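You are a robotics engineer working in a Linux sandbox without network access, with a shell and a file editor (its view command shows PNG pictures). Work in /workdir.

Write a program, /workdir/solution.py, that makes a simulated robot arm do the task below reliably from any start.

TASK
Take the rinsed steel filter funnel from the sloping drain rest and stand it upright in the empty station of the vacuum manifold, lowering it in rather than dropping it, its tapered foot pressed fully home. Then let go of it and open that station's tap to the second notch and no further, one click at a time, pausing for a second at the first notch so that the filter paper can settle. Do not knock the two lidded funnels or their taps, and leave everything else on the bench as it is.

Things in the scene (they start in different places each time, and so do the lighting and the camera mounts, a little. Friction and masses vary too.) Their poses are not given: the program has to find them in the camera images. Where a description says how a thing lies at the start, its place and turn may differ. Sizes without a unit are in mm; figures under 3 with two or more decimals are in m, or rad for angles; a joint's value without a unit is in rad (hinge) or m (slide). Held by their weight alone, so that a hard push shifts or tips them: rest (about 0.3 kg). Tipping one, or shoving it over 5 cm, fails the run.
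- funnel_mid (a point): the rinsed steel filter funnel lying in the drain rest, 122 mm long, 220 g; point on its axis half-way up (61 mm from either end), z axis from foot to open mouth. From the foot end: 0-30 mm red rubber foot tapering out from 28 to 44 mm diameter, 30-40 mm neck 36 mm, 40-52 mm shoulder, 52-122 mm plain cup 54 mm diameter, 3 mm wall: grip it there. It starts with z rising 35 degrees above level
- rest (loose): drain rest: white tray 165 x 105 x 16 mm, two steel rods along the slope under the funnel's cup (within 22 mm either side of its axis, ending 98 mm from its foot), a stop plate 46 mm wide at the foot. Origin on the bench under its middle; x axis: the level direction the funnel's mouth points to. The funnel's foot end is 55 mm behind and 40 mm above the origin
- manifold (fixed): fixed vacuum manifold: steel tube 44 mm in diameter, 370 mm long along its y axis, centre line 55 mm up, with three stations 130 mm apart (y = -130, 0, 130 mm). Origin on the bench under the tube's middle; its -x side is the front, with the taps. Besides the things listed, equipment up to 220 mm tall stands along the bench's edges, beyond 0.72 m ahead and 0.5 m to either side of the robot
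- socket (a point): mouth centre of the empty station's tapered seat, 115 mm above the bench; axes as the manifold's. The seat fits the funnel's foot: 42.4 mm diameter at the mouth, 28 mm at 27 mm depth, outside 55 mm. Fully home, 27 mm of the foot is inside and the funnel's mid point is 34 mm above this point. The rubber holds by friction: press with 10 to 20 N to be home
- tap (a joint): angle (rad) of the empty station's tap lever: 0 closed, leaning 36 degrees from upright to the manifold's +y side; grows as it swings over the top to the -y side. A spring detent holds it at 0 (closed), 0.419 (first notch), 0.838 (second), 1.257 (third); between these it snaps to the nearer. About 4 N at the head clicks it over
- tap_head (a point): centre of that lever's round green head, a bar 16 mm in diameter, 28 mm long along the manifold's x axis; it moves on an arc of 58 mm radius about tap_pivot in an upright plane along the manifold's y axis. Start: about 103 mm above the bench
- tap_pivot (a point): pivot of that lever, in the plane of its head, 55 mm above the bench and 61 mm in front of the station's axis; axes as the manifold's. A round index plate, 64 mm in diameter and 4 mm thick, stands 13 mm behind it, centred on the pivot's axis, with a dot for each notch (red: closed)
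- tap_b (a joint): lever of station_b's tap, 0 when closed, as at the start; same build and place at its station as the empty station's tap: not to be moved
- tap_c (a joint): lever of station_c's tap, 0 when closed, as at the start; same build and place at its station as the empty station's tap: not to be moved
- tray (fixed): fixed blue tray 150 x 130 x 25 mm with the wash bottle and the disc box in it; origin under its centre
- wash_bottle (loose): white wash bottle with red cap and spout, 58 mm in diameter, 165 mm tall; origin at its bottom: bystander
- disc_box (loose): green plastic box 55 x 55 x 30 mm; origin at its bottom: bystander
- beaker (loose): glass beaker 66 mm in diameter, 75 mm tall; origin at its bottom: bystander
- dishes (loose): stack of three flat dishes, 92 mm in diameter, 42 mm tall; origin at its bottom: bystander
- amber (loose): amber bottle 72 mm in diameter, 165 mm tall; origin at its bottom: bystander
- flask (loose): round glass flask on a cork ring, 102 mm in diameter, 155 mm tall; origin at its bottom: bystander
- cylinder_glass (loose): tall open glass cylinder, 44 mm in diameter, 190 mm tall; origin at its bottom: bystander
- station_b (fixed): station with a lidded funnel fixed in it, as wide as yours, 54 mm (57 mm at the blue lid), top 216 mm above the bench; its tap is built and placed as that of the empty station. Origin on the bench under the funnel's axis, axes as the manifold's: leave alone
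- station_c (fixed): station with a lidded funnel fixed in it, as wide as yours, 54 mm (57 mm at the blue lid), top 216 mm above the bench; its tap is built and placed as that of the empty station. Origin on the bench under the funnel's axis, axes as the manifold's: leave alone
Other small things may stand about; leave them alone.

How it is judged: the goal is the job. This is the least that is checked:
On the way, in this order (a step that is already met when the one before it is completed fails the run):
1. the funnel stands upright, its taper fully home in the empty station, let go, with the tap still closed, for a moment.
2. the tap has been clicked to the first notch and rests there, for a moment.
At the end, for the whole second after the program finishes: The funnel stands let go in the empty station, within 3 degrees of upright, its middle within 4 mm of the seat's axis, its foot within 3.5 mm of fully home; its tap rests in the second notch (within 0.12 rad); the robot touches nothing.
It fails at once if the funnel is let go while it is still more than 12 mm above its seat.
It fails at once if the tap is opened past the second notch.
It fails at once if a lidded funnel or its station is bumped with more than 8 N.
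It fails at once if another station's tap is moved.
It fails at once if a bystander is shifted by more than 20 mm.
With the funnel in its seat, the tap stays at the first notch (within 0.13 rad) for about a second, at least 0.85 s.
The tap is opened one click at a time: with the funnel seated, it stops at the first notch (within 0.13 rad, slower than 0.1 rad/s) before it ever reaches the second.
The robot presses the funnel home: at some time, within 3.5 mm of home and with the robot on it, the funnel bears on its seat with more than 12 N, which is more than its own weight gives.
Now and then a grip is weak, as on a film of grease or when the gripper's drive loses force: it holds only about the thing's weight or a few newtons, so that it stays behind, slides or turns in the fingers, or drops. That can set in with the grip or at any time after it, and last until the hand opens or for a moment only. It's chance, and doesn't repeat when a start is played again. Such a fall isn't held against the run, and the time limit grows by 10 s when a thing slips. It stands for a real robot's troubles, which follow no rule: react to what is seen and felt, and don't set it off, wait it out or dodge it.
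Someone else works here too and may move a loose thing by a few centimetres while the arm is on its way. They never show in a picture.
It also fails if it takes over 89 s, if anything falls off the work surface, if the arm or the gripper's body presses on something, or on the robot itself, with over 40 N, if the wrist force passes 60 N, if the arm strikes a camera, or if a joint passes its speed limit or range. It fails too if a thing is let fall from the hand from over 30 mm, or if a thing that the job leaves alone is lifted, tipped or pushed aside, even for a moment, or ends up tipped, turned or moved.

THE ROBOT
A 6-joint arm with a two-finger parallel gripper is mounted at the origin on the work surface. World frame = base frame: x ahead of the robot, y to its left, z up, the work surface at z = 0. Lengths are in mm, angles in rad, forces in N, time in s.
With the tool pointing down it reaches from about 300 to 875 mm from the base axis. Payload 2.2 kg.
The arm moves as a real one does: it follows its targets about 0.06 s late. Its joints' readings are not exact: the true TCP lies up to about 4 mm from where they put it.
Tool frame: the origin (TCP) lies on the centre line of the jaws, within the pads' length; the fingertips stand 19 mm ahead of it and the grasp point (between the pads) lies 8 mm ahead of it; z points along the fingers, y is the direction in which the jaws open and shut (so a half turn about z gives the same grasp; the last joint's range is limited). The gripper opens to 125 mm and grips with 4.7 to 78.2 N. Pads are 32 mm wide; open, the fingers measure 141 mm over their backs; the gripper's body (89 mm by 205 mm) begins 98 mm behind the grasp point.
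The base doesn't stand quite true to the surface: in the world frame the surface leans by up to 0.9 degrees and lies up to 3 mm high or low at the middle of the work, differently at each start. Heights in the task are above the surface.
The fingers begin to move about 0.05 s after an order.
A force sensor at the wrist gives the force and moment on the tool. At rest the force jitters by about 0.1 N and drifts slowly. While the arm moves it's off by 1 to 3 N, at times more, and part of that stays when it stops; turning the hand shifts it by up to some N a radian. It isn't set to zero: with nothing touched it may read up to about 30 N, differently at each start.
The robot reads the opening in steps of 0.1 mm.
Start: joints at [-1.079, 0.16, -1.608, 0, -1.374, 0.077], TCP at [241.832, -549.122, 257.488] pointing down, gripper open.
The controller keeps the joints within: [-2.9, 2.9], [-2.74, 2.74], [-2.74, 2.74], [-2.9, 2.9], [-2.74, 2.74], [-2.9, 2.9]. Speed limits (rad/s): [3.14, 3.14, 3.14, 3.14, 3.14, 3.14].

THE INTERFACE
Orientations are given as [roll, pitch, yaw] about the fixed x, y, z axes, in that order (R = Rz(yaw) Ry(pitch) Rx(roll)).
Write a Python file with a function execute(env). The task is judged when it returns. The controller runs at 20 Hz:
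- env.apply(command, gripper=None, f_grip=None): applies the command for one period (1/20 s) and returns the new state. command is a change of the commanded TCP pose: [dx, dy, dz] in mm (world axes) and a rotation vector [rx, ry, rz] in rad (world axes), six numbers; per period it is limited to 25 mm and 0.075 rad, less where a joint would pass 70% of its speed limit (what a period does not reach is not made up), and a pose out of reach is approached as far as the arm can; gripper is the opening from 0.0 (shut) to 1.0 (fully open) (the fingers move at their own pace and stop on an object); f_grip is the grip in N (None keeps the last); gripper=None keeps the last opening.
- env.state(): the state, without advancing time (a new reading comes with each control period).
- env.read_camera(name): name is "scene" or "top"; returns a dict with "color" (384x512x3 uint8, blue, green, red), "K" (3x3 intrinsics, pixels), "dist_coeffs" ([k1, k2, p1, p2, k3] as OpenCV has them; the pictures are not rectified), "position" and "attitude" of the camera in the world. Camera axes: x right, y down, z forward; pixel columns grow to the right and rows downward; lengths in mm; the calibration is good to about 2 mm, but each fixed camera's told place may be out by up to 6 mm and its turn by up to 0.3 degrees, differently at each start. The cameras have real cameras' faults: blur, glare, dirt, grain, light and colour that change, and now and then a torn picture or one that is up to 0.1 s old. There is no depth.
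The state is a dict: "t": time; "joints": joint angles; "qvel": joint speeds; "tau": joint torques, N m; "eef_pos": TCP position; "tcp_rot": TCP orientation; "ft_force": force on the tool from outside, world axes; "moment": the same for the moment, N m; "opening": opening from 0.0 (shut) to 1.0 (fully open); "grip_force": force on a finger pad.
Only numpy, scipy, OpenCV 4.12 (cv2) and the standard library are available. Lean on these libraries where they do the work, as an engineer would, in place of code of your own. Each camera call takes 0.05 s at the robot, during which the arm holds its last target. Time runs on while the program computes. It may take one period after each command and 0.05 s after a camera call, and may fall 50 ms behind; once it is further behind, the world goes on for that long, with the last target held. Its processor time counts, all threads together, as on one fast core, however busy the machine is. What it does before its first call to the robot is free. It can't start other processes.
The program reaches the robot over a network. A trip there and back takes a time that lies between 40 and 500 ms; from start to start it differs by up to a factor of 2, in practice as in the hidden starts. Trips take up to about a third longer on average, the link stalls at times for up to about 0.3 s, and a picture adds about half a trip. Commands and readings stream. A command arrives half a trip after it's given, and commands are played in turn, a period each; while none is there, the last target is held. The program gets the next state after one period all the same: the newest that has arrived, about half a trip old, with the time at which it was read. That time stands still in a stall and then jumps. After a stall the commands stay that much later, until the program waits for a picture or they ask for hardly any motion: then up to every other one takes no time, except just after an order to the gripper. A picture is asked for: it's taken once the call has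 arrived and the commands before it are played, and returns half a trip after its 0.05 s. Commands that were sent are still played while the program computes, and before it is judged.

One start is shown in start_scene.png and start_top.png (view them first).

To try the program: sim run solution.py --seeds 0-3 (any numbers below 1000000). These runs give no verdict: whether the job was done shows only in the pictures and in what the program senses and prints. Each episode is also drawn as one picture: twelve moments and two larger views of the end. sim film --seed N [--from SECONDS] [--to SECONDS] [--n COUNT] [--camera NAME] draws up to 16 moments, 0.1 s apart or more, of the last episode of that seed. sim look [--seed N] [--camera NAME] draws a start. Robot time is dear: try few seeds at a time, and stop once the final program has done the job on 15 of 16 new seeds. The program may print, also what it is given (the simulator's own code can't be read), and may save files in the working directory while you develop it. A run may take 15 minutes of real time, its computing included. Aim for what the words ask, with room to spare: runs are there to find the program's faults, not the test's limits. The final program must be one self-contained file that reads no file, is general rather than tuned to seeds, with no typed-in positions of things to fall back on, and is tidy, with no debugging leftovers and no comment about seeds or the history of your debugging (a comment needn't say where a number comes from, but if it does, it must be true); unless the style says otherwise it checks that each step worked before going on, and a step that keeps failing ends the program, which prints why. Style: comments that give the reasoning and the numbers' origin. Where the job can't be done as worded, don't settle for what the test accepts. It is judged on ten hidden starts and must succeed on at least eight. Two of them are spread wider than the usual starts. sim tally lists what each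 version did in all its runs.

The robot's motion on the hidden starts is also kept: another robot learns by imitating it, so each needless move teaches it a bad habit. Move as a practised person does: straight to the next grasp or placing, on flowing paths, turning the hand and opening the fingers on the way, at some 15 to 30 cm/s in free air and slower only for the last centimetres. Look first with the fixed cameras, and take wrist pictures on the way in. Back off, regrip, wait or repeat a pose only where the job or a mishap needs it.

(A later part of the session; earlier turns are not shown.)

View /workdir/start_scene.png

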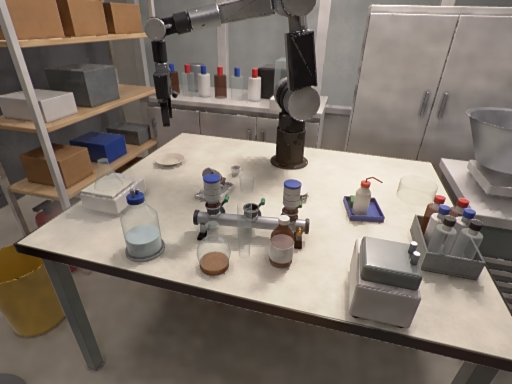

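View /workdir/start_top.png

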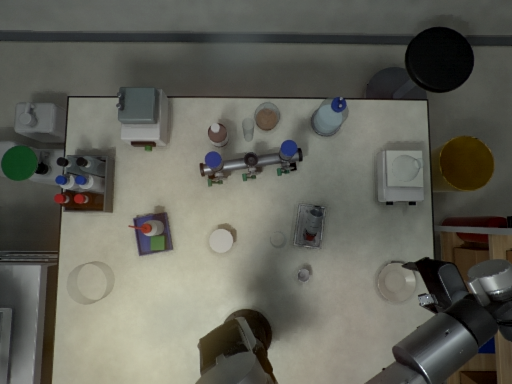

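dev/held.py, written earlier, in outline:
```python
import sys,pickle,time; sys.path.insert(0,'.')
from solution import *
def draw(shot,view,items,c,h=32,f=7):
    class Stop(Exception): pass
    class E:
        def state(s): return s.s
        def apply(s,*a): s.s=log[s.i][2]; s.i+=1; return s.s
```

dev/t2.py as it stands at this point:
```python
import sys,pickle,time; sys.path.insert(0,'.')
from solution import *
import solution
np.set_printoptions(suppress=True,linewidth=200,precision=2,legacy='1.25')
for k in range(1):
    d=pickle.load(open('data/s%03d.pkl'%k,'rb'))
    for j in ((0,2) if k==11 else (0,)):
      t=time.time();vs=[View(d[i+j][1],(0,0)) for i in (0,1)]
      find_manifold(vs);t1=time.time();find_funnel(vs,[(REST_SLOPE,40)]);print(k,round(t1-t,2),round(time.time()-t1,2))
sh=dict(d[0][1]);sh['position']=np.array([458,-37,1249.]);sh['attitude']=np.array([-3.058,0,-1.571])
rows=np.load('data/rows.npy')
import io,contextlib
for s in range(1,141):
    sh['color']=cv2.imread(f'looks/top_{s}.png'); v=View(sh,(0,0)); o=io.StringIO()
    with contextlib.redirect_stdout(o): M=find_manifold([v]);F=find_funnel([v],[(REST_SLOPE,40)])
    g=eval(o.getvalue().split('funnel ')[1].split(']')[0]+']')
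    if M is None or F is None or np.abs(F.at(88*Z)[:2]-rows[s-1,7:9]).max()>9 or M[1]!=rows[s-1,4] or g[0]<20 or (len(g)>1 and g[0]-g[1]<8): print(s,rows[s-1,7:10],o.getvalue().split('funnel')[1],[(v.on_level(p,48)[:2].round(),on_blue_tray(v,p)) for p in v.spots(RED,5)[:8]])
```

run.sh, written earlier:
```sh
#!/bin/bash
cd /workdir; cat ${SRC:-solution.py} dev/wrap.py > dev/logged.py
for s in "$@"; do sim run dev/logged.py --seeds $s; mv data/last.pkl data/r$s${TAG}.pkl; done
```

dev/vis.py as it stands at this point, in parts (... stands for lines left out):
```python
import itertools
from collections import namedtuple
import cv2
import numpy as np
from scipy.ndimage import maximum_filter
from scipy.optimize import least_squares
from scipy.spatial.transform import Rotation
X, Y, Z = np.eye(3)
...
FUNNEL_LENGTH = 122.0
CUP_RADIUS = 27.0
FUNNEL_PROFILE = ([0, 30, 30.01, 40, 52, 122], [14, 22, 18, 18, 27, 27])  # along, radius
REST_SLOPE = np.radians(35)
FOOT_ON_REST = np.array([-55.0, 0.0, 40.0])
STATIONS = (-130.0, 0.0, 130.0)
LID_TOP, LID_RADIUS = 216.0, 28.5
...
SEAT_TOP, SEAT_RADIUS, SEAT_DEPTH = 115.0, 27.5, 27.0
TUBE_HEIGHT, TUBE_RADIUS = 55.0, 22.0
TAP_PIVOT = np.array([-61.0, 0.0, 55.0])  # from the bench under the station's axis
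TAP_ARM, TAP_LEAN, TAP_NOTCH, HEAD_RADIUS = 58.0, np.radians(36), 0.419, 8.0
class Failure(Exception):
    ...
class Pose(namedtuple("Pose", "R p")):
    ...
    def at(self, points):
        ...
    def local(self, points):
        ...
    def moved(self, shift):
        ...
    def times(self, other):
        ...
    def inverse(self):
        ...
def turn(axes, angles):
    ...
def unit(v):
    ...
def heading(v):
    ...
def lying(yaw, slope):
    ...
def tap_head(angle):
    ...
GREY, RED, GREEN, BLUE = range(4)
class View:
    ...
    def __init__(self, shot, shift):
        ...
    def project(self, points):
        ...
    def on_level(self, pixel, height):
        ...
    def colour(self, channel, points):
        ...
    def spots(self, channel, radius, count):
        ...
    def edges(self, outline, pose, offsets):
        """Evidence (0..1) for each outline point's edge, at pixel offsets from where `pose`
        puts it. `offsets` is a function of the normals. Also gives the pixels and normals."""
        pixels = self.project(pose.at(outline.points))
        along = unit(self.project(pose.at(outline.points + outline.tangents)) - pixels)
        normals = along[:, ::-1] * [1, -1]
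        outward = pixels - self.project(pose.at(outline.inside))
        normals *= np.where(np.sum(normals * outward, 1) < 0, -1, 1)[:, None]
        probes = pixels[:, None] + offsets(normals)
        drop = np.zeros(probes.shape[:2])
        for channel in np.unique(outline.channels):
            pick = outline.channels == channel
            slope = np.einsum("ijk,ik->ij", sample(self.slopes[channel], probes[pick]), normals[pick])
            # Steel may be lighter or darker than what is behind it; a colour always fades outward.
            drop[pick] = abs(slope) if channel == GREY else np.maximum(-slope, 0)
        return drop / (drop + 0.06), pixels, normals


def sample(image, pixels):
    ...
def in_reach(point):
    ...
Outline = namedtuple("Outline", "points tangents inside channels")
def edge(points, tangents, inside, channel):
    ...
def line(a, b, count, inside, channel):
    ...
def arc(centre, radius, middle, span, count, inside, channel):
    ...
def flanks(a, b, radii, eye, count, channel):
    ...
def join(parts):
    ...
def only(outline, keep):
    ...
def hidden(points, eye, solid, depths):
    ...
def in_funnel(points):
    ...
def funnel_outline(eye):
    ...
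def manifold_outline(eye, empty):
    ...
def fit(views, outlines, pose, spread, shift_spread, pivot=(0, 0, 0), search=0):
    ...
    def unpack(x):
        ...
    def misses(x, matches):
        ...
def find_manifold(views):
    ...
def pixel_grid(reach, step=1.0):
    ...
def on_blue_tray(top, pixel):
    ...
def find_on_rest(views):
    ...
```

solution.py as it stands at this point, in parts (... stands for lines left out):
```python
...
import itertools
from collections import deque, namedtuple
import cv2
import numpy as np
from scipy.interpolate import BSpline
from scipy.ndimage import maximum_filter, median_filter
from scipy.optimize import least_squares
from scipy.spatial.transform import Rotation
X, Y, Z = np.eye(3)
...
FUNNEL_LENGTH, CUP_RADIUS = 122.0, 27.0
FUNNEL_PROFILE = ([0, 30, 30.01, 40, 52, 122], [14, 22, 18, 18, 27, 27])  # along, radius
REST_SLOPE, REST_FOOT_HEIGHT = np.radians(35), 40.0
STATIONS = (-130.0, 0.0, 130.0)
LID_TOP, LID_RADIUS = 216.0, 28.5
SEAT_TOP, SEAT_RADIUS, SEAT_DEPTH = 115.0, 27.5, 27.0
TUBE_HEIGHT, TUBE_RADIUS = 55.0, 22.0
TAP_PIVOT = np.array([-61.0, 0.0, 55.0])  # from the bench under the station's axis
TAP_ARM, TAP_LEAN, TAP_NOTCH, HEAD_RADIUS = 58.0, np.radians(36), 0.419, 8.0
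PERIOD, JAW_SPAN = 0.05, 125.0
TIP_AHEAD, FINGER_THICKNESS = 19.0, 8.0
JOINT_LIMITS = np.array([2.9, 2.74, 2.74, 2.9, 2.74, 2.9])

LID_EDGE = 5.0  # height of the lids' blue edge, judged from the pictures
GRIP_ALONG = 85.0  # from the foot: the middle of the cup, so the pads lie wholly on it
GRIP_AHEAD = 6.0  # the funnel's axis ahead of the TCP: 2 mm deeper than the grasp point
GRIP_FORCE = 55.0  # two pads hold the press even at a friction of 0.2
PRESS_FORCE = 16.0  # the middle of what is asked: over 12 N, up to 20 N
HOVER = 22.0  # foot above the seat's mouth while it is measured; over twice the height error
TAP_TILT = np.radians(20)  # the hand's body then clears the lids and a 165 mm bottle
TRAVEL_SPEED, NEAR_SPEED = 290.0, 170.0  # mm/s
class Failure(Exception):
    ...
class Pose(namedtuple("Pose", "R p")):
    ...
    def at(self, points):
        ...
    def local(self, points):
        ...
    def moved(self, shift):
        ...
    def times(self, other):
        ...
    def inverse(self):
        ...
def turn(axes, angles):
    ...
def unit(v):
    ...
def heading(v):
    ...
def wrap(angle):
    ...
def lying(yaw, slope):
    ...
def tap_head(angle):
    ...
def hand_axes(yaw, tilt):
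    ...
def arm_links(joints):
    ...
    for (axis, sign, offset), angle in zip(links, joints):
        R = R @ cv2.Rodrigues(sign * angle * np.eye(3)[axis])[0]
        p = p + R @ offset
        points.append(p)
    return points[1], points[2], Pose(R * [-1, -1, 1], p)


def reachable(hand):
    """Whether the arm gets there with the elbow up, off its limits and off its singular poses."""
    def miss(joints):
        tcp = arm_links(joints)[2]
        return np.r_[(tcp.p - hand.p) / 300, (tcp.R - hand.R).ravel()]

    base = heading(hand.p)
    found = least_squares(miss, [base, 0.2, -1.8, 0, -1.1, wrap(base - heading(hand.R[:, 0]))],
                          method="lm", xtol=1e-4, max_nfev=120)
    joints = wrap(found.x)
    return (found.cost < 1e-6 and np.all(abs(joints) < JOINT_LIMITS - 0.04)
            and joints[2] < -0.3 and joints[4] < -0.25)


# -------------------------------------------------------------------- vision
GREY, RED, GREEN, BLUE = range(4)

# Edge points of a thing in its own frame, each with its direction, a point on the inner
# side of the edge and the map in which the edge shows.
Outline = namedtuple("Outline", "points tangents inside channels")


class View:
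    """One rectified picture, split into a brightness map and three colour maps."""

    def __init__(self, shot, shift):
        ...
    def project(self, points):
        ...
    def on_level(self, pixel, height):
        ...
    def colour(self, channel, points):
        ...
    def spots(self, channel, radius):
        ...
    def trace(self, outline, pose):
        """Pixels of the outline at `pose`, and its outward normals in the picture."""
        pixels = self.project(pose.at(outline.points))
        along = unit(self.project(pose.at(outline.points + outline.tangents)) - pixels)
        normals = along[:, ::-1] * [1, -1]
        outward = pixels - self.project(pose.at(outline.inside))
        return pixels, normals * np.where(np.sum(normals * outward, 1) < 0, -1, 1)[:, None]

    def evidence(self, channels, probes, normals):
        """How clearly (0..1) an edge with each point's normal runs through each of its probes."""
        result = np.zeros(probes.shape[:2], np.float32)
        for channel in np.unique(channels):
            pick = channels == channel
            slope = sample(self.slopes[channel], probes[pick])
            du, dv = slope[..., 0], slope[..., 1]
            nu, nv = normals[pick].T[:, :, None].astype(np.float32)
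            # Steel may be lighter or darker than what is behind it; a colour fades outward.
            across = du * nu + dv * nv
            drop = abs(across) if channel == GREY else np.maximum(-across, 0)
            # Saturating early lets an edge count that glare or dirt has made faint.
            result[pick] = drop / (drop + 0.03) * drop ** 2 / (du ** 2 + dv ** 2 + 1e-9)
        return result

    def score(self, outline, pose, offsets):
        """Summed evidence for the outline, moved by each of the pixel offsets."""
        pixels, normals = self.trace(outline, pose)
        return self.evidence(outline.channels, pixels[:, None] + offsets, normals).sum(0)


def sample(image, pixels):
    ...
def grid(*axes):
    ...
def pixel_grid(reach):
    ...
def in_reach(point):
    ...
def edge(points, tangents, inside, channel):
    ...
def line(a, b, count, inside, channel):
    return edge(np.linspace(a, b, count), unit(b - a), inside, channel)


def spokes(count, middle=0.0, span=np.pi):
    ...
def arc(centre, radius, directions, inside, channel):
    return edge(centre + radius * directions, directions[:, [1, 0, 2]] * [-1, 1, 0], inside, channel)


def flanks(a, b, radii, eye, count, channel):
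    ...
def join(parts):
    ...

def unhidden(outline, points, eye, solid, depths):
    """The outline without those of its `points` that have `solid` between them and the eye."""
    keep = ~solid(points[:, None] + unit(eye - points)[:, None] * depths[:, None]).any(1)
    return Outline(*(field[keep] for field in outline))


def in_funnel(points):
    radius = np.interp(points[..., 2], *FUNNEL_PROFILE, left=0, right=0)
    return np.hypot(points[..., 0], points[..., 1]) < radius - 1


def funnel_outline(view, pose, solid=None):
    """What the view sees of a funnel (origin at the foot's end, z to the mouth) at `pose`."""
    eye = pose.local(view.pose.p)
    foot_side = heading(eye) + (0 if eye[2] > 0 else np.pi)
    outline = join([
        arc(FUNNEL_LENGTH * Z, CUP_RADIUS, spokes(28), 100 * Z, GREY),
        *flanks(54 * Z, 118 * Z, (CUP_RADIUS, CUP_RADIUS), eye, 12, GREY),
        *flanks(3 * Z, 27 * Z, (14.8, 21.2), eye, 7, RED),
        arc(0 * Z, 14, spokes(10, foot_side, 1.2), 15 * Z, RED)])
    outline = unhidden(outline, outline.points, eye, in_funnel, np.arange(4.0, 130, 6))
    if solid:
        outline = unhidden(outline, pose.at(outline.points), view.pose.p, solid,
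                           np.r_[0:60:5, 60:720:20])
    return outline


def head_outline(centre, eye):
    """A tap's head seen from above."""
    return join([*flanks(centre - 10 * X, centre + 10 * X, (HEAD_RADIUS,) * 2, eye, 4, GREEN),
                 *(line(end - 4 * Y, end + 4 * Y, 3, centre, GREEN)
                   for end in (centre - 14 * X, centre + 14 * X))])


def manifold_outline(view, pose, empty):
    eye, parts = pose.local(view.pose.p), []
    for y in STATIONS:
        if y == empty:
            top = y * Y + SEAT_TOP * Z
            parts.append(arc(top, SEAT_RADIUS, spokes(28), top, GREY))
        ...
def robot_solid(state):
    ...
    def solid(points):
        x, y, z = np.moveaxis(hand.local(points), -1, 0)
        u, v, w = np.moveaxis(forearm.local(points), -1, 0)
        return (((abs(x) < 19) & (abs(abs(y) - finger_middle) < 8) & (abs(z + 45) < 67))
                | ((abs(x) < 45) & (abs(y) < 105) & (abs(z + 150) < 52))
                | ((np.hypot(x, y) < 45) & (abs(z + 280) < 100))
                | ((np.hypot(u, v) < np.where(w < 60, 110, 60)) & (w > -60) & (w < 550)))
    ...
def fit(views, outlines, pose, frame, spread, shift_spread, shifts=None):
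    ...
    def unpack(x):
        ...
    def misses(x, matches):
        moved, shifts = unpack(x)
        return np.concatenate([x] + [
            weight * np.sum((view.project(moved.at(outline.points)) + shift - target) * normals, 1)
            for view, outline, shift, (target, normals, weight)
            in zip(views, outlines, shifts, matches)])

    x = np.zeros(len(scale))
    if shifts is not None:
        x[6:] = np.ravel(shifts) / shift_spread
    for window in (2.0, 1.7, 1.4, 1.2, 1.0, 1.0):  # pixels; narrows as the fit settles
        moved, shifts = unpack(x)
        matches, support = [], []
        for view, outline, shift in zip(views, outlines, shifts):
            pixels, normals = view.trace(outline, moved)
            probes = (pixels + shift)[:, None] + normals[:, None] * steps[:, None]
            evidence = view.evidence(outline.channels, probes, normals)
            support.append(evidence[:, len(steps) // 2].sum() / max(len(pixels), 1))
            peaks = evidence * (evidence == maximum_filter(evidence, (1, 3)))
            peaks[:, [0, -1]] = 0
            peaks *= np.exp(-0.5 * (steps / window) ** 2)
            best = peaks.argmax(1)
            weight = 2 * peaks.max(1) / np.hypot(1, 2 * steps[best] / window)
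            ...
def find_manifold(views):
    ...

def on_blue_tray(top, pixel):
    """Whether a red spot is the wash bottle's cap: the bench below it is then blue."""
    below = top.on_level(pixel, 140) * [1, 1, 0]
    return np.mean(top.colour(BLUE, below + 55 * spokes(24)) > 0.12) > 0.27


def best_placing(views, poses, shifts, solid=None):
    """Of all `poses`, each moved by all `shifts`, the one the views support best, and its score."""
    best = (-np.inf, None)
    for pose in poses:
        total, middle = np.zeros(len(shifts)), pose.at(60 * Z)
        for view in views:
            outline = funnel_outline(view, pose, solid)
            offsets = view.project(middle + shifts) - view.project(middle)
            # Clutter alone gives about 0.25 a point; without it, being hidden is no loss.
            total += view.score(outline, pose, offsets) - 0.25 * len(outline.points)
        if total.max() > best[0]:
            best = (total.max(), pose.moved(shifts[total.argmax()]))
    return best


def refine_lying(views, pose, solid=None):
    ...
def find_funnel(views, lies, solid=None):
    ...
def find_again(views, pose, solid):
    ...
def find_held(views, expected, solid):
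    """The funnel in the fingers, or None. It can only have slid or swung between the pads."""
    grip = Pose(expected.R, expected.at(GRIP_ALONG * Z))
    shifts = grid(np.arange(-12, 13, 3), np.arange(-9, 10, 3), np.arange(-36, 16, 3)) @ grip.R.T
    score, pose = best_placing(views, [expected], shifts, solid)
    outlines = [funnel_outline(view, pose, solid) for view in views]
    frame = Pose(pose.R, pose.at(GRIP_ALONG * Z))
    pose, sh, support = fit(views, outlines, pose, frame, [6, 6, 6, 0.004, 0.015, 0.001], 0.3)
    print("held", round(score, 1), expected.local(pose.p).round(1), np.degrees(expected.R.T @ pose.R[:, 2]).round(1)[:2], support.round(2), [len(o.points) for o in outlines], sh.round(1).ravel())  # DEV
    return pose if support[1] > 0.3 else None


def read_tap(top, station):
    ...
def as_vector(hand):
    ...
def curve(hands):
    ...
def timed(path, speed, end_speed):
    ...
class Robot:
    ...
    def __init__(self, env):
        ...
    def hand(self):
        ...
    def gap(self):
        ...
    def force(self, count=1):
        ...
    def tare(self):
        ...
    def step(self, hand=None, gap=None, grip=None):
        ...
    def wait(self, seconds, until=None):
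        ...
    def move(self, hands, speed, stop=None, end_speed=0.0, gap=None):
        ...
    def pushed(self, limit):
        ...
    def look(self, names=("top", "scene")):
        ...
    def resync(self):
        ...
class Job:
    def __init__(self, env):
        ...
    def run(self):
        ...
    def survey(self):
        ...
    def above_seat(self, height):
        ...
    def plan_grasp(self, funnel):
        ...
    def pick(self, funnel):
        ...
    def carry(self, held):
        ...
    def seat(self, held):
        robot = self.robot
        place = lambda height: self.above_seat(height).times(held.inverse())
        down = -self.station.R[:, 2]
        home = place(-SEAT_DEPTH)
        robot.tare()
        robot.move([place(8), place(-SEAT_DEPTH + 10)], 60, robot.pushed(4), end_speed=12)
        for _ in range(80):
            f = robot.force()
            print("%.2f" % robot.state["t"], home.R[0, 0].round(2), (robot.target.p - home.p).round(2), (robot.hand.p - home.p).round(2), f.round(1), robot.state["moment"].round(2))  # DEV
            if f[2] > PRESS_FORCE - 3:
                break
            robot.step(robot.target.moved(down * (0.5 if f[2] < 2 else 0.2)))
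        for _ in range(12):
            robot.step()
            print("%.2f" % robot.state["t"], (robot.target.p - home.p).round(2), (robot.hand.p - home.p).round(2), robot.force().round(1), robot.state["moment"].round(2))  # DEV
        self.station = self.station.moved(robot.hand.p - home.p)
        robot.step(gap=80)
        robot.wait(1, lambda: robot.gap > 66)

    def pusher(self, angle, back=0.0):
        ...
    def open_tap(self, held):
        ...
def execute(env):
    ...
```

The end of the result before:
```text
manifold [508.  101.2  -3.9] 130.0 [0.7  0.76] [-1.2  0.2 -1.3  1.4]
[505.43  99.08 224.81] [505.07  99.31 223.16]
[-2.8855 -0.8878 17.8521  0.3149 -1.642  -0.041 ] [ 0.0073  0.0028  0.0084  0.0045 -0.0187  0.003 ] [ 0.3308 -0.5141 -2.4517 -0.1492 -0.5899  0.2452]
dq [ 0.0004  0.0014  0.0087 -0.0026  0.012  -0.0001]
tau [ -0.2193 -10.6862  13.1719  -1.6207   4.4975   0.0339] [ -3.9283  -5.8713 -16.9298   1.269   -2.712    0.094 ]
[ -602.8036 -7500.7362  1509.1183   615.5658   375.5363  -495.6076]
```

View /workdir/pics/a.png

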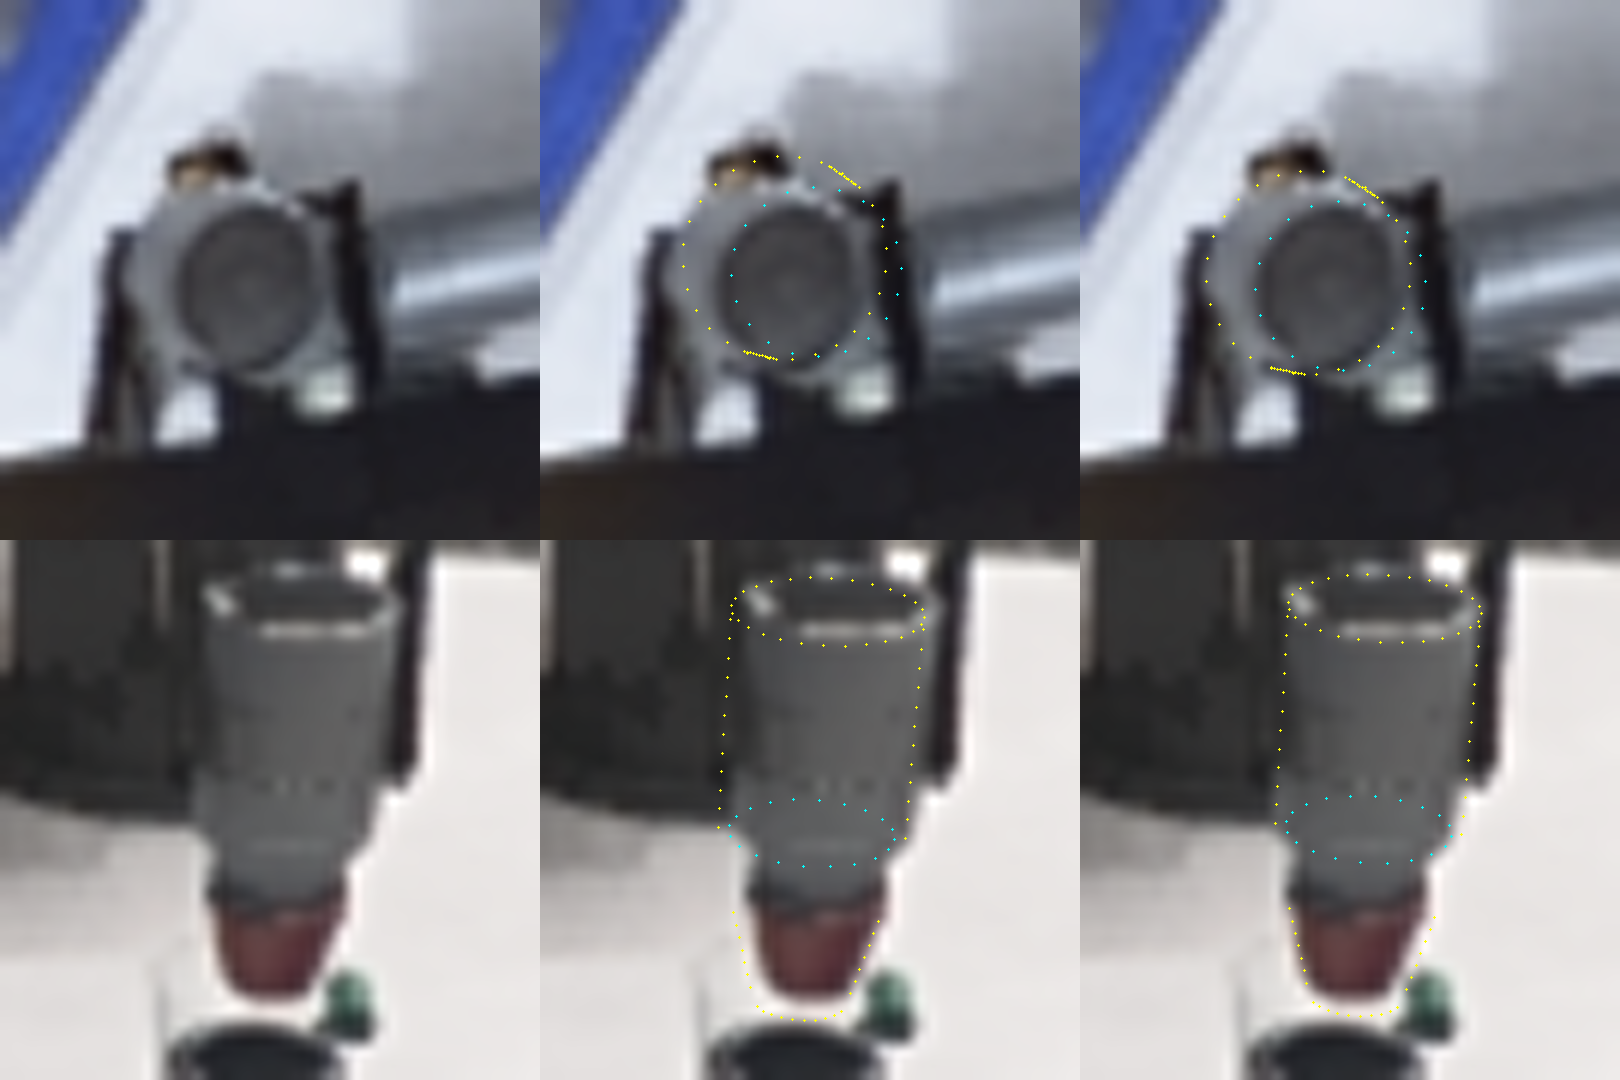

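```bash
cd /workdir; python3 - <<'E'
s=open('solution.py').read()
def rep(a,b):
    global s
    assert a in s,a
    s=s.replace(a,b)
rep('''    return np.hypot(points[..., 0], points[..., 1]) < radius - 1
''','''    distance = np.hypot(points[..., 0], points[..., 1])
    return (distance < radius - 1) & ((points[..., 2] < CUP_FLOOR) | (points[..., 2] < 0))
''')
rep("LID_EDGE = 5.0","CUP_BORE, CUP_FLOOR = 24.0, 54.0\nLID_EDGE = 5.0")
a=s.index("def in_funnel");b=s.index("def head_outline")
s=s[:a]+'''def in_funnel(points):
    radius = np.interp(points[..., 2], *FUNNEL_PROFILE, left=0, right=0)
    return np.hypot(points[..., 0], points[..., 1]) < radius - 1


def funnel_outline(view, pose, solid=None):
    """What the view sees of a funnel (origin at the foot's end, z to the mouth) at `pose`."""
    eye = pose.local(view.pose.p)
    mouth, near = FUNNEL_LENGTH * Z, heading(eye)
    outline = join([
        arc(mouth, CUP_RADIUS, spokes(20, near + np.pi, 2.0), 100 * Z, GREY),
        *flanks(54 * Z, 118 * Z, (CUP_RADIUS, CUP_RADIUS), eye, 12, GREY),
        *flanks(3 * Z, 27 * Z, (14.8, 21.2), eye, 7, RED),
        arc(0 * Z, 14, spokes(10, near + (0 if eye[2] > 0 else np.pi), 1.2), 15 * Z, RED)])
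    outline = unhidden(outline, outline.points, eye, in_funnel, np.arange(4.0, 130, 6))
    if eye[2] > FUNNEL_LENGTH:
        # Looking into the cup: the near rim's inner edge, and what that leaves of the floor's.
        floor = arc(CUP_FLOOR * Z, CUP_BORE, spokes(28), CUP_FLOOR * Z, GREY)
        share = (FUNNEL_LENGTH - CUP_FLOOR) / (eye[2] - CUP_FLOOR)
        seen = np.linalg.norm(floor.points + share * (eye - floor.points) - mouth, axis=1) < CUP_BORE
        outline = join([outline, Outline(*(field[seen] for field in floor)),
                        arc(mouth, CUP_BORE, spokes(12, near, 1.3), mouth, GREY)])
    if solid:
        outline = unhidden(outline, pose.at(outline.points), view.pose.p, solid,
                           np.r_[0:60:5, 60:720:20])
    return outline


'''+s[b:]
rep("(abs(x) < 19) & (abs(abs(y) - finger_middle) < 8) & (abs(z + 45) < 67)","(abs(x) < 17) & (abs(abs(y) - finger_middle) < 3.5) & (abs(z + 45) < 65)")
rep("(abs(x) < 45) & (abs(y) < 105) & (abs(z + 150) < 52)","(abs(x) < 37) & (abs(y) < 103) & (abs(z + 153) < 50)")
rep("(np.hypot(x, y) < 45)","(np.hypot(x, y) < 38)")
rep("np.where(w < 60, 110, 60)","np.where(w < 55, 100, 52)")
rep('''def reachable(hand):''','''def give(joints, point):
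    """How far the TCP yields (mm and rad, 6 x 3) for each newton that acts at `point`."""
    hand, columns = arm_links(joints)[2], []
    for nudge in 1e-5 * np.eye(6):
        moved = arm_links(joints + nudge)[2]
        columns.append(np.r_[moved.p - hand.p, Rotation.from_matrix(moved.R @ hand.R.T).as_rotvec()])
    jacobian = np.transpose(columns) / 1e-5
    at_point = jacobian[:3] + np.cross(jacobian[3:].T, point - hand.p).T
    return jacobian / JOINT_STIFFNESS @ at_point.T


def reachable(hand):''')
rep("LID_EDGE = 5.0","JOINT_STIFFNESS = 1000 * np.array([2000, 2000, 2000, 500, 500, 500])  # N mm/rad\nLID_EDGE = 5.0")
a=s.index("        robot.move([place(8)");b=s.index("        self.station = self.station.moved")
s=s[:a]+'''        def show(tag):
            e = Rotation.from_matrix(robot.hand.R @ home.R.T).as_rotvec()
            print(tag, "%.2f" % robot.state["t"], (robot.target.p - home.p).round(1), (robot.hand.p - home.p).round(1), np.degrees(e).round(1), robot.force().round(1), robot.state["moment"].round(2))
        def touch():
            show("d")
            return robot.force(2)[2] > 3.5
        if robot.move([place(10), place(3)], 60, touch, end_speed=30):
            robot.move([place(-SEAT_DEPTH - 12)], 30, touch)
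        if robot.hand.p[2] - home.p[2] > 16:
            raise Failure("rim")
        C = give(robot.state["joints"], self.station.at(100 * Z))
        for want in [PRESS_FORCE] * 30 + [2] * 18:
            change = 0.12 * C @ (robot.force() - want * Z)
            robot.step(Pose(cv2.Rodrigues(change[3:])[0] @ robot.target.R, robot.target.p + change[:3]))
            show("p")
'''+s[b:]
open('solution.py','w').write(s)
E
python3 dev/held.py 1 | tail -2; dev/run.sh 1 | grep -v '^ *1[2-9]\.[0-9][27] \[-6' | cut -c1-200
```

```text
again 50.2 49.6 [-4.  0.  0.] [-0.2 -0.1 -0.5] -0.8 [0.62 0.7 ]
held 45.7 [-9.7  5.9  3.2] [0.1 0. ] [0.58 0.56] [55, 66] [-0.3  0.  -0.3 -0. ]
seed 1: ran (9.65 s, 0.3 s of it while the program computed)
  peaks (forces smoothed over 0.04 s; joint_speed as a share of its limit): {'wrist_N': 11.37, 'joint_speed': 0.3}
  printed:
    manifold [508.  101.2  -3.9] 130.0 [0.7  0.76] [-1.2  0.2 -1.3  1.4]
    funnel [np.float64(30.0), np.float64(12.9), np.float64(8.4)] [(array([ 322.6, -338.6,   39.6]), np.float64(-24.7), array([0.66, 0.68], dtype=float32)), (array([553.3, 152.8,  39.9]), np.float64(-1
    again 48.8 48.6 [-4.  0.  0.] [-0.1  0.  -0.3] -0.4 [0.6 0.7]
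    grip 4.275 53.932741522712725 [3.  1.3 1. ]
    held 47.4 [-12.4   5.1   4.4] [ 0.7 -0. ] [0.52 0.6 ] [55, 66] [-0.2  0.  -0.2 -0. ]
    d 7.58 [-12.3   1.8  53. ] [-12.5   2.1  53.6] [-0.1  0.7 -0.1] [ 0.  -0.4  0.9] [-0.13  1.16 -0.14]
    d 7.63 [-11.    1.6  51.2] [-12.7   2.1  53.1] [-0.1  0.7 -0.1] [-0.3 -0.3  0.4] [-0.16  1.25 -0.15]
    d 7.68 [-9.3  1.4 49. ] [-12.5   2.2  52.8] [-0.1  0.7 -0.1] [-0.7 -1.3  0.8] [-0.19  1.29 -0.15]
    d 7.73 [-7.7  1.1 46.8] [-11.1   3.   52.6] [-0.   0.5  0. ] [-0.8 -0.5  1.9] [-0.13  1.24 -0.12]
    d 7.78 [-6.1  0.9 44.5] [-8.9  3.5 51.6] [0.  0.4 0.1] [-0.1 -0.6  1.8] [-0.09  1.14 -0.1 ]
    d 7.83 [-4.6  0.7 42.2] [-7.1  3.2 49.4] [-0.   0.3  0.1] [-0.5  0.1  1.5] [-0.14  1.21 -0.13]
    d 7.88 [-3.2  0.5 39.8] [-5.6  2.7 46.6] [-0.   0.3  0.1] [ 0.1 -0.1  0.5] [-0.13  1.21 -0.14]
    d 7.93 [-2.   0.3 37.3] [-4.4  2.2 43.6] [-0.   0.2  0.1] [ 0.  -0.8  1. ] [-0.16  1.23 -0.13]
    d 7.98 [-0.8  0.1 34.8] [-3.1  1.7 40.8] [-0.   0.2  0.1] [-0.3 -0.5  1. ] [-0.17  1.23 -0.15]
    d 8.03 [-0.  -0.  32.1] [-1.9  1.3 38.1] [-0.   0.2  0.1] [-0.4 -0.   0.4] [-0.17  1.23 -0.14]
    d 8.08 [ 0.2 -0.  30. ] [-0.7  1.  35.6] [-0.   0.1  0. ] [-0.2 -0.3  0.9] [-0.15  1.22 -0.14]
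    d 8.13 [ 0.2 -0.  29.2] [ 0.3  0.7 33. ] [-0.  0.  0.] [ 0.6 -0.2  0.6] [-0.16  1.2  -0.14]
    d 8.18 [ 0.2 -0.  27.7] [ 0.7  0.4 30.4] [-0.   0.   0.1] [-0.7 -0.7  1.2] [-0.12  1.11 -0.14]
    d 8.23 [ 0.2 -0.  26.2] [ 2.   0.7 30.3] [-0.  -0.2  0.1] [-0.3 -0.3  4. ] [-0.14  0.86 -0.16]
    d 8.28 [ 0.2 -0.  24.7] [ 2.6  0.9 30.2] [ 0.  -0.3  0.1] [-2.1 -0.7  7.4] [-0.11  0.66 -0.19]
    Stopped: rim
seed 1 drawn, picture: /workdir/pics/film_18_1.png
1 run
```

```bash
cd /workdir; python3 dev/held.py 1 | tail -1; cat > dev/h2.py <<'E'
import sys; sys.path.insert(0,'dev'); sys.path.insert(0,'.')
from held import *
log,shots=pickle.load(open('data/r1.pkl','rb'))
vs=[View(shots[i][1],(0,0)) for i in (0,1)];M,e=find_manifold(vs);sh=[v.shift for v in vs]
s=shots[5][2];H=Pose(turn('xyz',s['tcp_rot']),s['eef_pos'])
G=H.at(6*Z);ex=Pose(M.R,G-85*M.R[:,2]);print(M.local(ex.p),np.degrees(Rotation.from_matrix(M.R).as_euler('xyz')))
hs=[View(shots[4+i][1],sh[i]) for i in (0,1)];P=find_held(hs,ex,robot_solid(s));print(M.local(P.p))
rows=[]
for i in (0,1):
    v=hs[i]
    fing=line(np.array([-16,31,19.]),np.array([16,31,19.]),4,Z,0),line(np.array([-16,-31,19.]),np.array([16,-31,19.]),4,Z,0)
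    r=[draw(shots[i][1],vs[i],[(M,manifold_outline(vs[i],M,e),(0,255,255))],ex.at(30*Z),22,12),draw(shots[4+i][1],v,[],ex.at(30*Z),22,12),
     draw(shots[4+i][1],v,[(P,funnel_outline(v,P,robot_solid(s)),(0,255,255)),(H,join(fing),(0,0,255))],ex.at(30*Z),22,12)]
    rows.append(np.hstack(r))
cv2.imwrite('pics/a.png',np.vstack(rows))
E
python3 dev/h2.py; sim film --seed 1 --from 8.2 --to 8.6 --n 2
```

View /workdir/pics/a.png

View /workdir/pics/film_18_1.png

```text
held 47.4 [-12.4   5.1   4.4] [ 0.7 -0. ] [0.52 0.6 ] [55, 66] [-0.2  0.  -0.2 -0. ]
manifold [508.  101.2  -3.9] 130.0 [0.7  0.76] [-1.2  0.2 -1.3  1.4]
[ -1.2  129.21 137.2 ] [ 0.15  0.34 10.39]
held 47.4 [-12.3   5.    4.4] [ 0.6 -0. ] [0.53 0.6 ] [54, 66] [-0.2  0.  -0.2 -0. ]
[-13.47 134.23 141.56]
picture: /workdir/pics/part_0_1.png
```

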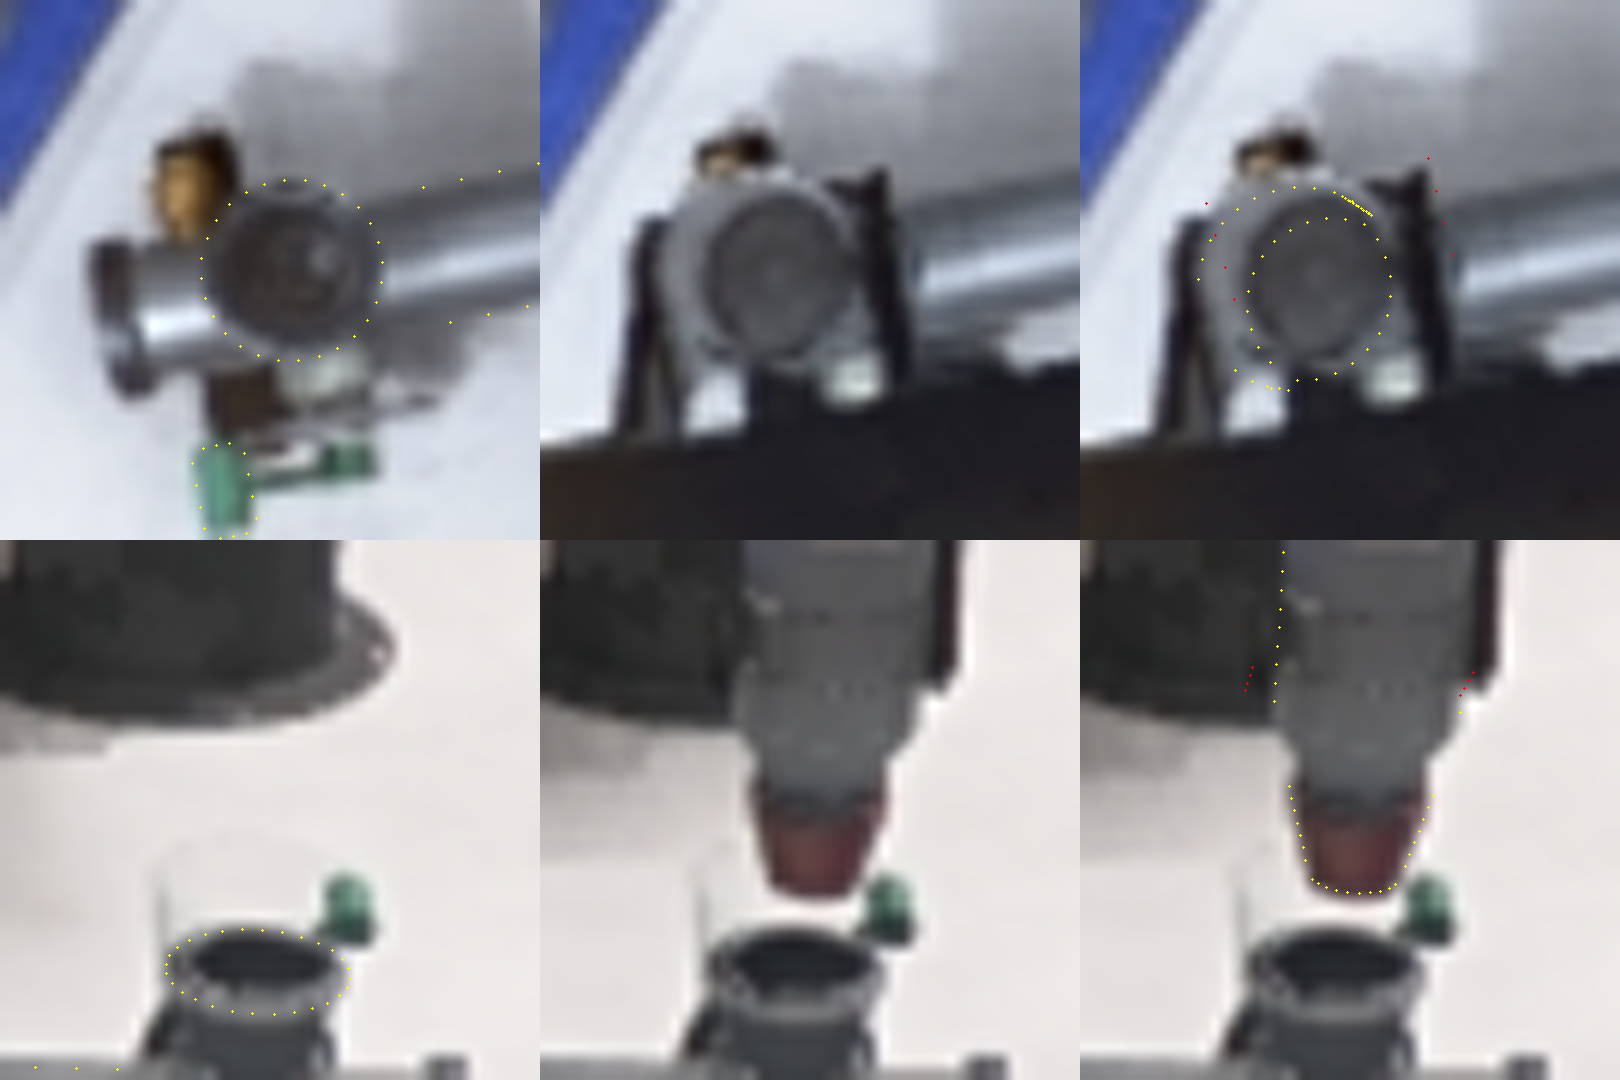

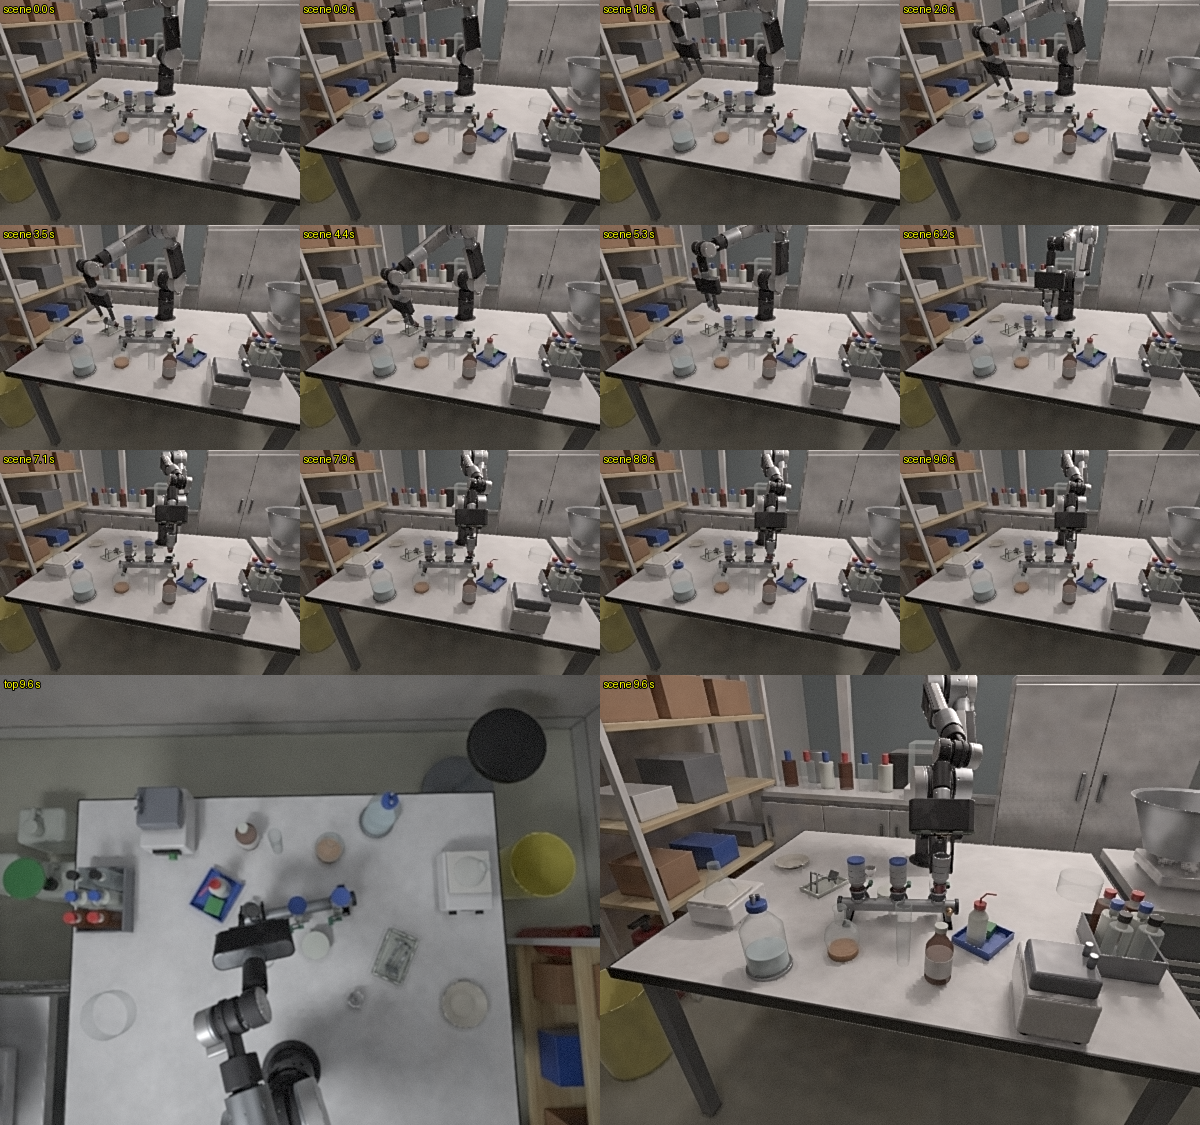

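```bash
cd /workdir; cat >> dev/h2.py <<'E'
np.set_printoptions(precision=0,linewidth=220)
xs=np.arange(-16,4,1.);ys=np.arange(2,9,1.)
v=hs[0];Q=ex.moved(M.R@[-7,5,1]);o=funnel_outline(v,Q,robot_solid(s))
sft=(grid(xs,ys,[0])-[-7,5,0])@M.R.T;off=v.project(Q.at(90*Z)+sft)-v.project(Q.at(90*Z))
print(xs)
for nm,k in (('all',o.points[:,2]>-1),('outer',(o.points[:,2]==122)&(np.hypot(*o.points[:,:2].T)>26)),('inner',(o.points[:,2]==122)&(np.hypot(*o.points[:,:2].T)<26)),('floor',(o.points[:,2]==54)&(np.hypot(*o.points[:,:2].T)<26)),('flank',(o.points[:,2]<122)&(np.hypot(*o.points[:,:2].T)>26))):
    print(nm,k.sum());print(v.score(Outline(*(f[k] for f in o)),Q,off).reshape(len(ys),-1)[1::2])
v=hs[1];o=funnel_outline(v,Q,robot_solid(s));zs=np.arange(-6,9,1.)
sft=(grid(zs,ys,[0])[:,::-1]-[0,5,1])@M.R.T;off=v.project(Q.at(90*Z)+sft)-v.project(Q.at(90*Z));print(zs);print(v.score(o,Q,off).reshape(len(ys),-1))
E
python3 dev/h2.py
```

```text
manifold [508.  101.2  -3.9] 130.0 [0.7  0.76] [-1.2  0.2 -1.3  1.4]
[ -1.2  129.21 137.2 ] [ 0.15  0.34 10.39]
held 47.4 [-12.3   5.    4.4] [ 0.6 -0. ] [0.53 0.6 ] [54, 66] [-0.2  0.  -0.2 -0. ]
[-13.47 134.23 141.56]
[-16. -15. -14. -13. -12. -11. -10.  -9.  -8.  -7.  -6.  -5.  -4.  -3.  -2.  -1.   0.   1.   2.   3.]
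all 59
[[28. 28. 29. 28. 27. 25. 23. 22. 22. 23. 23. 25. 25. 25. 24. 24. 23. 23. 25. 24.]
 [25. 26. 28. 29. 30. 31. 30. 29. 29. 28. 26. 26. 26. 26. 24. 21. 18. 20. 22. 23.]
 [19. 23. 25. 28. 29. 31. 32. 33. 35. 34. 31. 27. 27. 27. 27. 25. 20. 19. 19. 20.]]
outer 16
[[ 9. 10. 10. 10. 10.  9.  8.  8.  8.  8.  8.  8.  7.  7.  6.  5.  6.  6.  7.  8.]
 [ 9. 10. 10. 10. 10. 10.  9.  8.  8.  8.  8.  8.  8.  7.  6.  5.  4.  6.  7.  7.]
 [ 8.  9.  9.  9.  9.  9.  8.  7.  8.  8.  7.  7.  7.  7.  7.  6.  4.  5.  6.  7.]]
inner 12
[[5. 5. 5. 5. 5. 5. 5. 5. 5. 5. 5. 5. 5. 6. 6. 6. 5. 5. 4. 3.]
 [4. 4. 4. 4. 4. 5. 5. 5. 5. 5. 5. 5. 4. 4. 3. 3. 3. 3. 3. 2.]
 [3. 3. 3. 4. 4. 4. 5. 5. 5. 5. 5. 4. 4. 4. 4. 4. 3. 3. 2. 2.]]
floor 12
[[ 4.  3.  3.  4.  4.  5.  5.  5.  6.  8.  8.  9.  9.  9.  8.  7.  6.  6.  7.  6.]
 [ 4.  3.  4.  4.  5.  5.  6.  7.  8.  9.  9. 10. 10. 10.  9.  9.  7.  6.  7.  6.]
 [ 4.  4.  4.  5.  5.  5.  6.  8.  9.  9.  9.  9. 10. 10. 10.  9.  7.  7.  7.  7.]]
flank 19
[[10. 10. 10. 10.  9.  6.  5.  4.  3.  2.  2.  3.  4.  4.  4.  5.  7.  7.  7.  6.]
 [ 8.  9. 10. 10. 11. 11. 11.  9.  7.  5.  4.  4.  4.  6.  5.  4.  4.  5.  6.  7.]
 [ 4.  7.  9. 10. 11. 12. 13. 13. 13. 12. 10.  7.  6.  6.  7.  6.  5.  4.  3.  5.]]
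[-6. -5. -4. -3. -2. -1.  0.  1.  2.  3.  4.  5.  6.  7.  8.]
[[33. 36. 37. 37. 36. 34. 35. 36. 36. 38. 40. 40. 39. 37. 35.]
 [35. 36. 38. 38. 38. 36. 35. 37. 38. 40. 41. 41. 40. 38. 35.]
 [35. 37. 38. 39. 39. 38. 35. 37. 38. 40. 42. 42. 40. 38. 37.]
 [35. 37. 39. 39. 39. 38. 34. 35. 37. 40. 41. 41. 39. 38. 36.]
 [35. 37. 38. 39. 38. 37. 33. 36. 36. 38. 39. 38. 37. 36. 34.]
 [33. 35. 37. 37. 37. 33. 33. 34. 33. 34. 35. 35. 35. 35. 33.]
 [31. 33. 34. 34. 33. 31. 30. 30. 29. 31. 32. 32. 33. 33. 31.]]
```

```bash
cd /workdir; python3 - <<'E'
s=open('solution.py').read()
def rep(a,b):
    global s
    assert a in s,a
    s=s.replace(a,b)
rep('''# Edge points of a thing in its own frame, each with its direction, a point on the inner
# side''','''# Edge points of a thing in its own frame, each with the step to the next, a point on the inner
# side''')
rep('''        """Pixels of the outline at `pose`, and its outward normals in the picture."""
''','''        """Pixels of the outline at `pose`, its outward normals there, and weights: points that
        crowd closer than 1.5 pixels, as on an edge seen end-on, tell nothing new."""
''')
rep('''        along = unit(self.project(pose.at(outline.points + outline.tangents)) - pixels)
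        normals = along[:, ::-1] * [1, -1]
''','''        along = self.project(pose.at(outline.points + outline.tangents)) - pixels
        normals = unit(along)[:, ::-1] * [1, -1]
''')
rep('''        return pixels, normals * np.where(np.sum(normals * outward, 1) < 0, -1, 1)[:, None]
''','''        normals *= np.where(np.sum(normals * outward, 1) < 0, -1, 1)[:, None]
        return pixels, normals, np.minimum(np.linalg.norm(along, axis=1) / 1.5, 1)
''')
rep('''        """Summed evidence for the outline, moved by each of the pixel offsets."""
        pixels, normals = self.trace(outline, pose)
        return self.evidence(outline.channels, pixels[:, None] + offsets, normals).sum(0)
''','''        """Summed evidence for the outline, moved by each of the pixel offsets. Clutter alone
        gives about 0.25 a point; that is taken off, so that being hidden costs nothing."""
        pixels, normals, weights = self.trace(outline, pose)
        return weights @ (self.evidence(outline.channels, pixels[:, None] + offsets, normals) - 0.25)
''')
rep('''            # Clutter alone gives about 0.25 a point; without it, being hidden is no loss.
            total += view.score(outline, pose, offsets) - 0.25 * len(outline.points)
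''','''            total += view.score(outline, pose, offsets)
''')
rep("unit(b - a), inside","(b - a) / (count - 1), inside")
rep('''    return edge(centre + radius * directions, directions[:, [1, 0, 2]] * [-1, 1, 0], inside, channel)''','''    step = radius * np.linalg.norm(directions[1] - directions[0])
    return edge(centre + radius * directions, step * directions[:, [1, 0, 2]] * [-1, 1, 0],
                inside, channel)''')
rep("pixels, normals = view.trace(outline, moved)","pixels, normals, weights = view.trace(outline, moved)")
rep("evidence[:, len(steps) // 2].sum() / max(len(pixels), 1)","weights @ evidence[:, len(steps) // 2] / max(weights.sum(), 1)")
rep("weight = 2 * peaks.max(1) /","weight = 2 * np.sqrt(weights) * peaks.max(1) /")
rep("drop / (drop + 0.03)","drop / (drop + 0.05)")
rep("def best_placing(views, poses, shifts, solid=None):","def best_placing(views, poses, shifts, solid=None, costs=0.0):")
rep("np.zeros(len(shifts)), pose.at(60 * Z)","np.zeros(len(shifts)) - costs, pose.at(60 * Z)")
rep('''    shifts = grid(np.arange(-12, 13, 3), np.arange(-9, 10, 3), np.arange(-36, 16, 3)) @ grip.R.T
    score, pose = best_placing(views, [expected], shifts, solid)
''','''    steps = grid(np.arange(-12, 13, 2), np.arange(-10, 11, 2), np.arange(-36, 16, 3))
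    costs = np.sum(np.log1p((steps / 5) ** 2), 1) * 1.5
    score, pose = best_placing(views, [expected], steps @ grip.R.T, solid, costs)
''')
open('solution.py','w').write(s)
E
python3 dev/h2.py | tail -32; OMP_NUM_THREADS=1 python3 dev/t2.py | grep -v '^ \[' | sed 's/array//g; s/, dtype=float32//g' | cut -c1-200 | wc -l
```

```text
[ -2.21 129.14 136.62] [ 0.13  0.26 10.43]
held 26.0 [-3.8  4.1  6.7] [-0.1 -0. ] [0.48 0.55] [67, 71] [-0.1 -0.  -0.  -0. ]
[ -6.03 133.22 143.36]
[-16. -15. -14. -13. -12. -11. -10.  -9.  -8.  -7.  -6.  -5.  -4.  -3.  -2.  -1.   0.   1.   2.   3.]
all 59
[[ 5.  6.  7.  7.  7.  7.  7.  6.  6.  6.  7.  8.  8.  9.  8.  7.  6.  4.  4.  5.]
 [ 4.  4.  5.  6.  7.  7.  8.  8.  7.  9. 10. 10. 10.  9.  8.  7.  5.  2.  2.  4.]
 [ 2.  3.  4.  4.  6.  6.  7.  7.  8. 10. 11. 10.  9.  8.  9.  8.  7.  3.  3.  3.]]
outer 16
[[ 4.  4.  5.  5.  5.  5.  4.  4.  3.  3.  3.  3.  3.  3.  2.  1.  1.  1.  1.  2.]
 [ 3.  4.  5.  5.  5.  5.  5.  4.  3.  3.  3.  3.  4.  3.  2.  1.  0. -0.  0.  2.]
 [ 3.  3.  4.  4.  4.  4.  4.  4.  3.  3.  3.  2.  2.  2.  2.  2.  1.  0.  1.  1.]]
inner 12
[[ 1.  2.  2.  2.  2.  1.  1.  1.  1.  1.  1.  1.  1.  2.  2.  2.  2.  1.  1.  0.]
 [ 0.  0. -0.  0.  0.  1.  1.  1.  2.  2.  2.  2.  1.  1.  0. -0. -0. -0. -0. -1.]
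 [-1. -1. -0. -0. -0.  0.  1.  1.  1.  1.  1.  1.  1.  1.  0.  0.  0. -0. -1. -1.]]
floor 12
[[-0.  0. -0. -0. -0.  0.  1.  1.  1.  2.  3.  4.  4.  5.  5.  4.  3.  2.  2.  3.]
 [ 0.  0.  0.  0.  0.  1.  1.  2.  2.  4.  5.  5.  6.  6.  6.  5.  5.  3.  3.  3.]
 [ 1.  1.  0.  1.  1.  1.  2.  2.  3.  4.  5.  5.  6.  6.  6.  6.  5.  4.  3.  3.]]
flank 19
[[ 0.  1.  1.  1.  1.  1.  0. -0. -0. -0. -0. -0. -0. -0. -0. -0. -0.  0.  0.  0.]
 [ 0.  0.  1.  1.  1.  1.  1.  1.  1.  0. -0. -0. -0. -0. -0. -0. -0. -0. -0. -0.]
 [-1. -0.  0.  0.  1.  1.  1.  1.  1.  1.  1.  1.  0.  0.  0.  0.  0. -0. -0. -0.]]
[-6. -5. -4. -3. -2. -1.  0.  1.  2.  3.  4.  5.  6.  7.  8.]
[[ 8. 10. 11. 12. 12. 10.  9. 11. 11. 12. 14. 14. 14. 13. 11.]
 [ 9. 11. 12. 13. 13. 12.  9. 11. 12. 13. 15. 15. 15. 13. 12.]
 [10. 11. 13. 14. 14. 13. 10. 11. 12. 14. 15. 16. 15. 14. 12.]
 [10. 12. 13. 14. 14. 13. 10. 10. 12. 13. 15. 15. 14. 14. 12.]
 [10. 11. 13. 14. 13. 12.  9. 11. 11. 12. 13. 13. 13. 13. 11.]
 [ 8. 10. 12. 13. 12. 10.  9. 10.  9. 10. 11. 11. 12. 11. 10.]
 [ 7.  9. 10. 11. 10.  9.  7.  8.  7.  7.  9.  9.  9.  9.  8.]]
61
```

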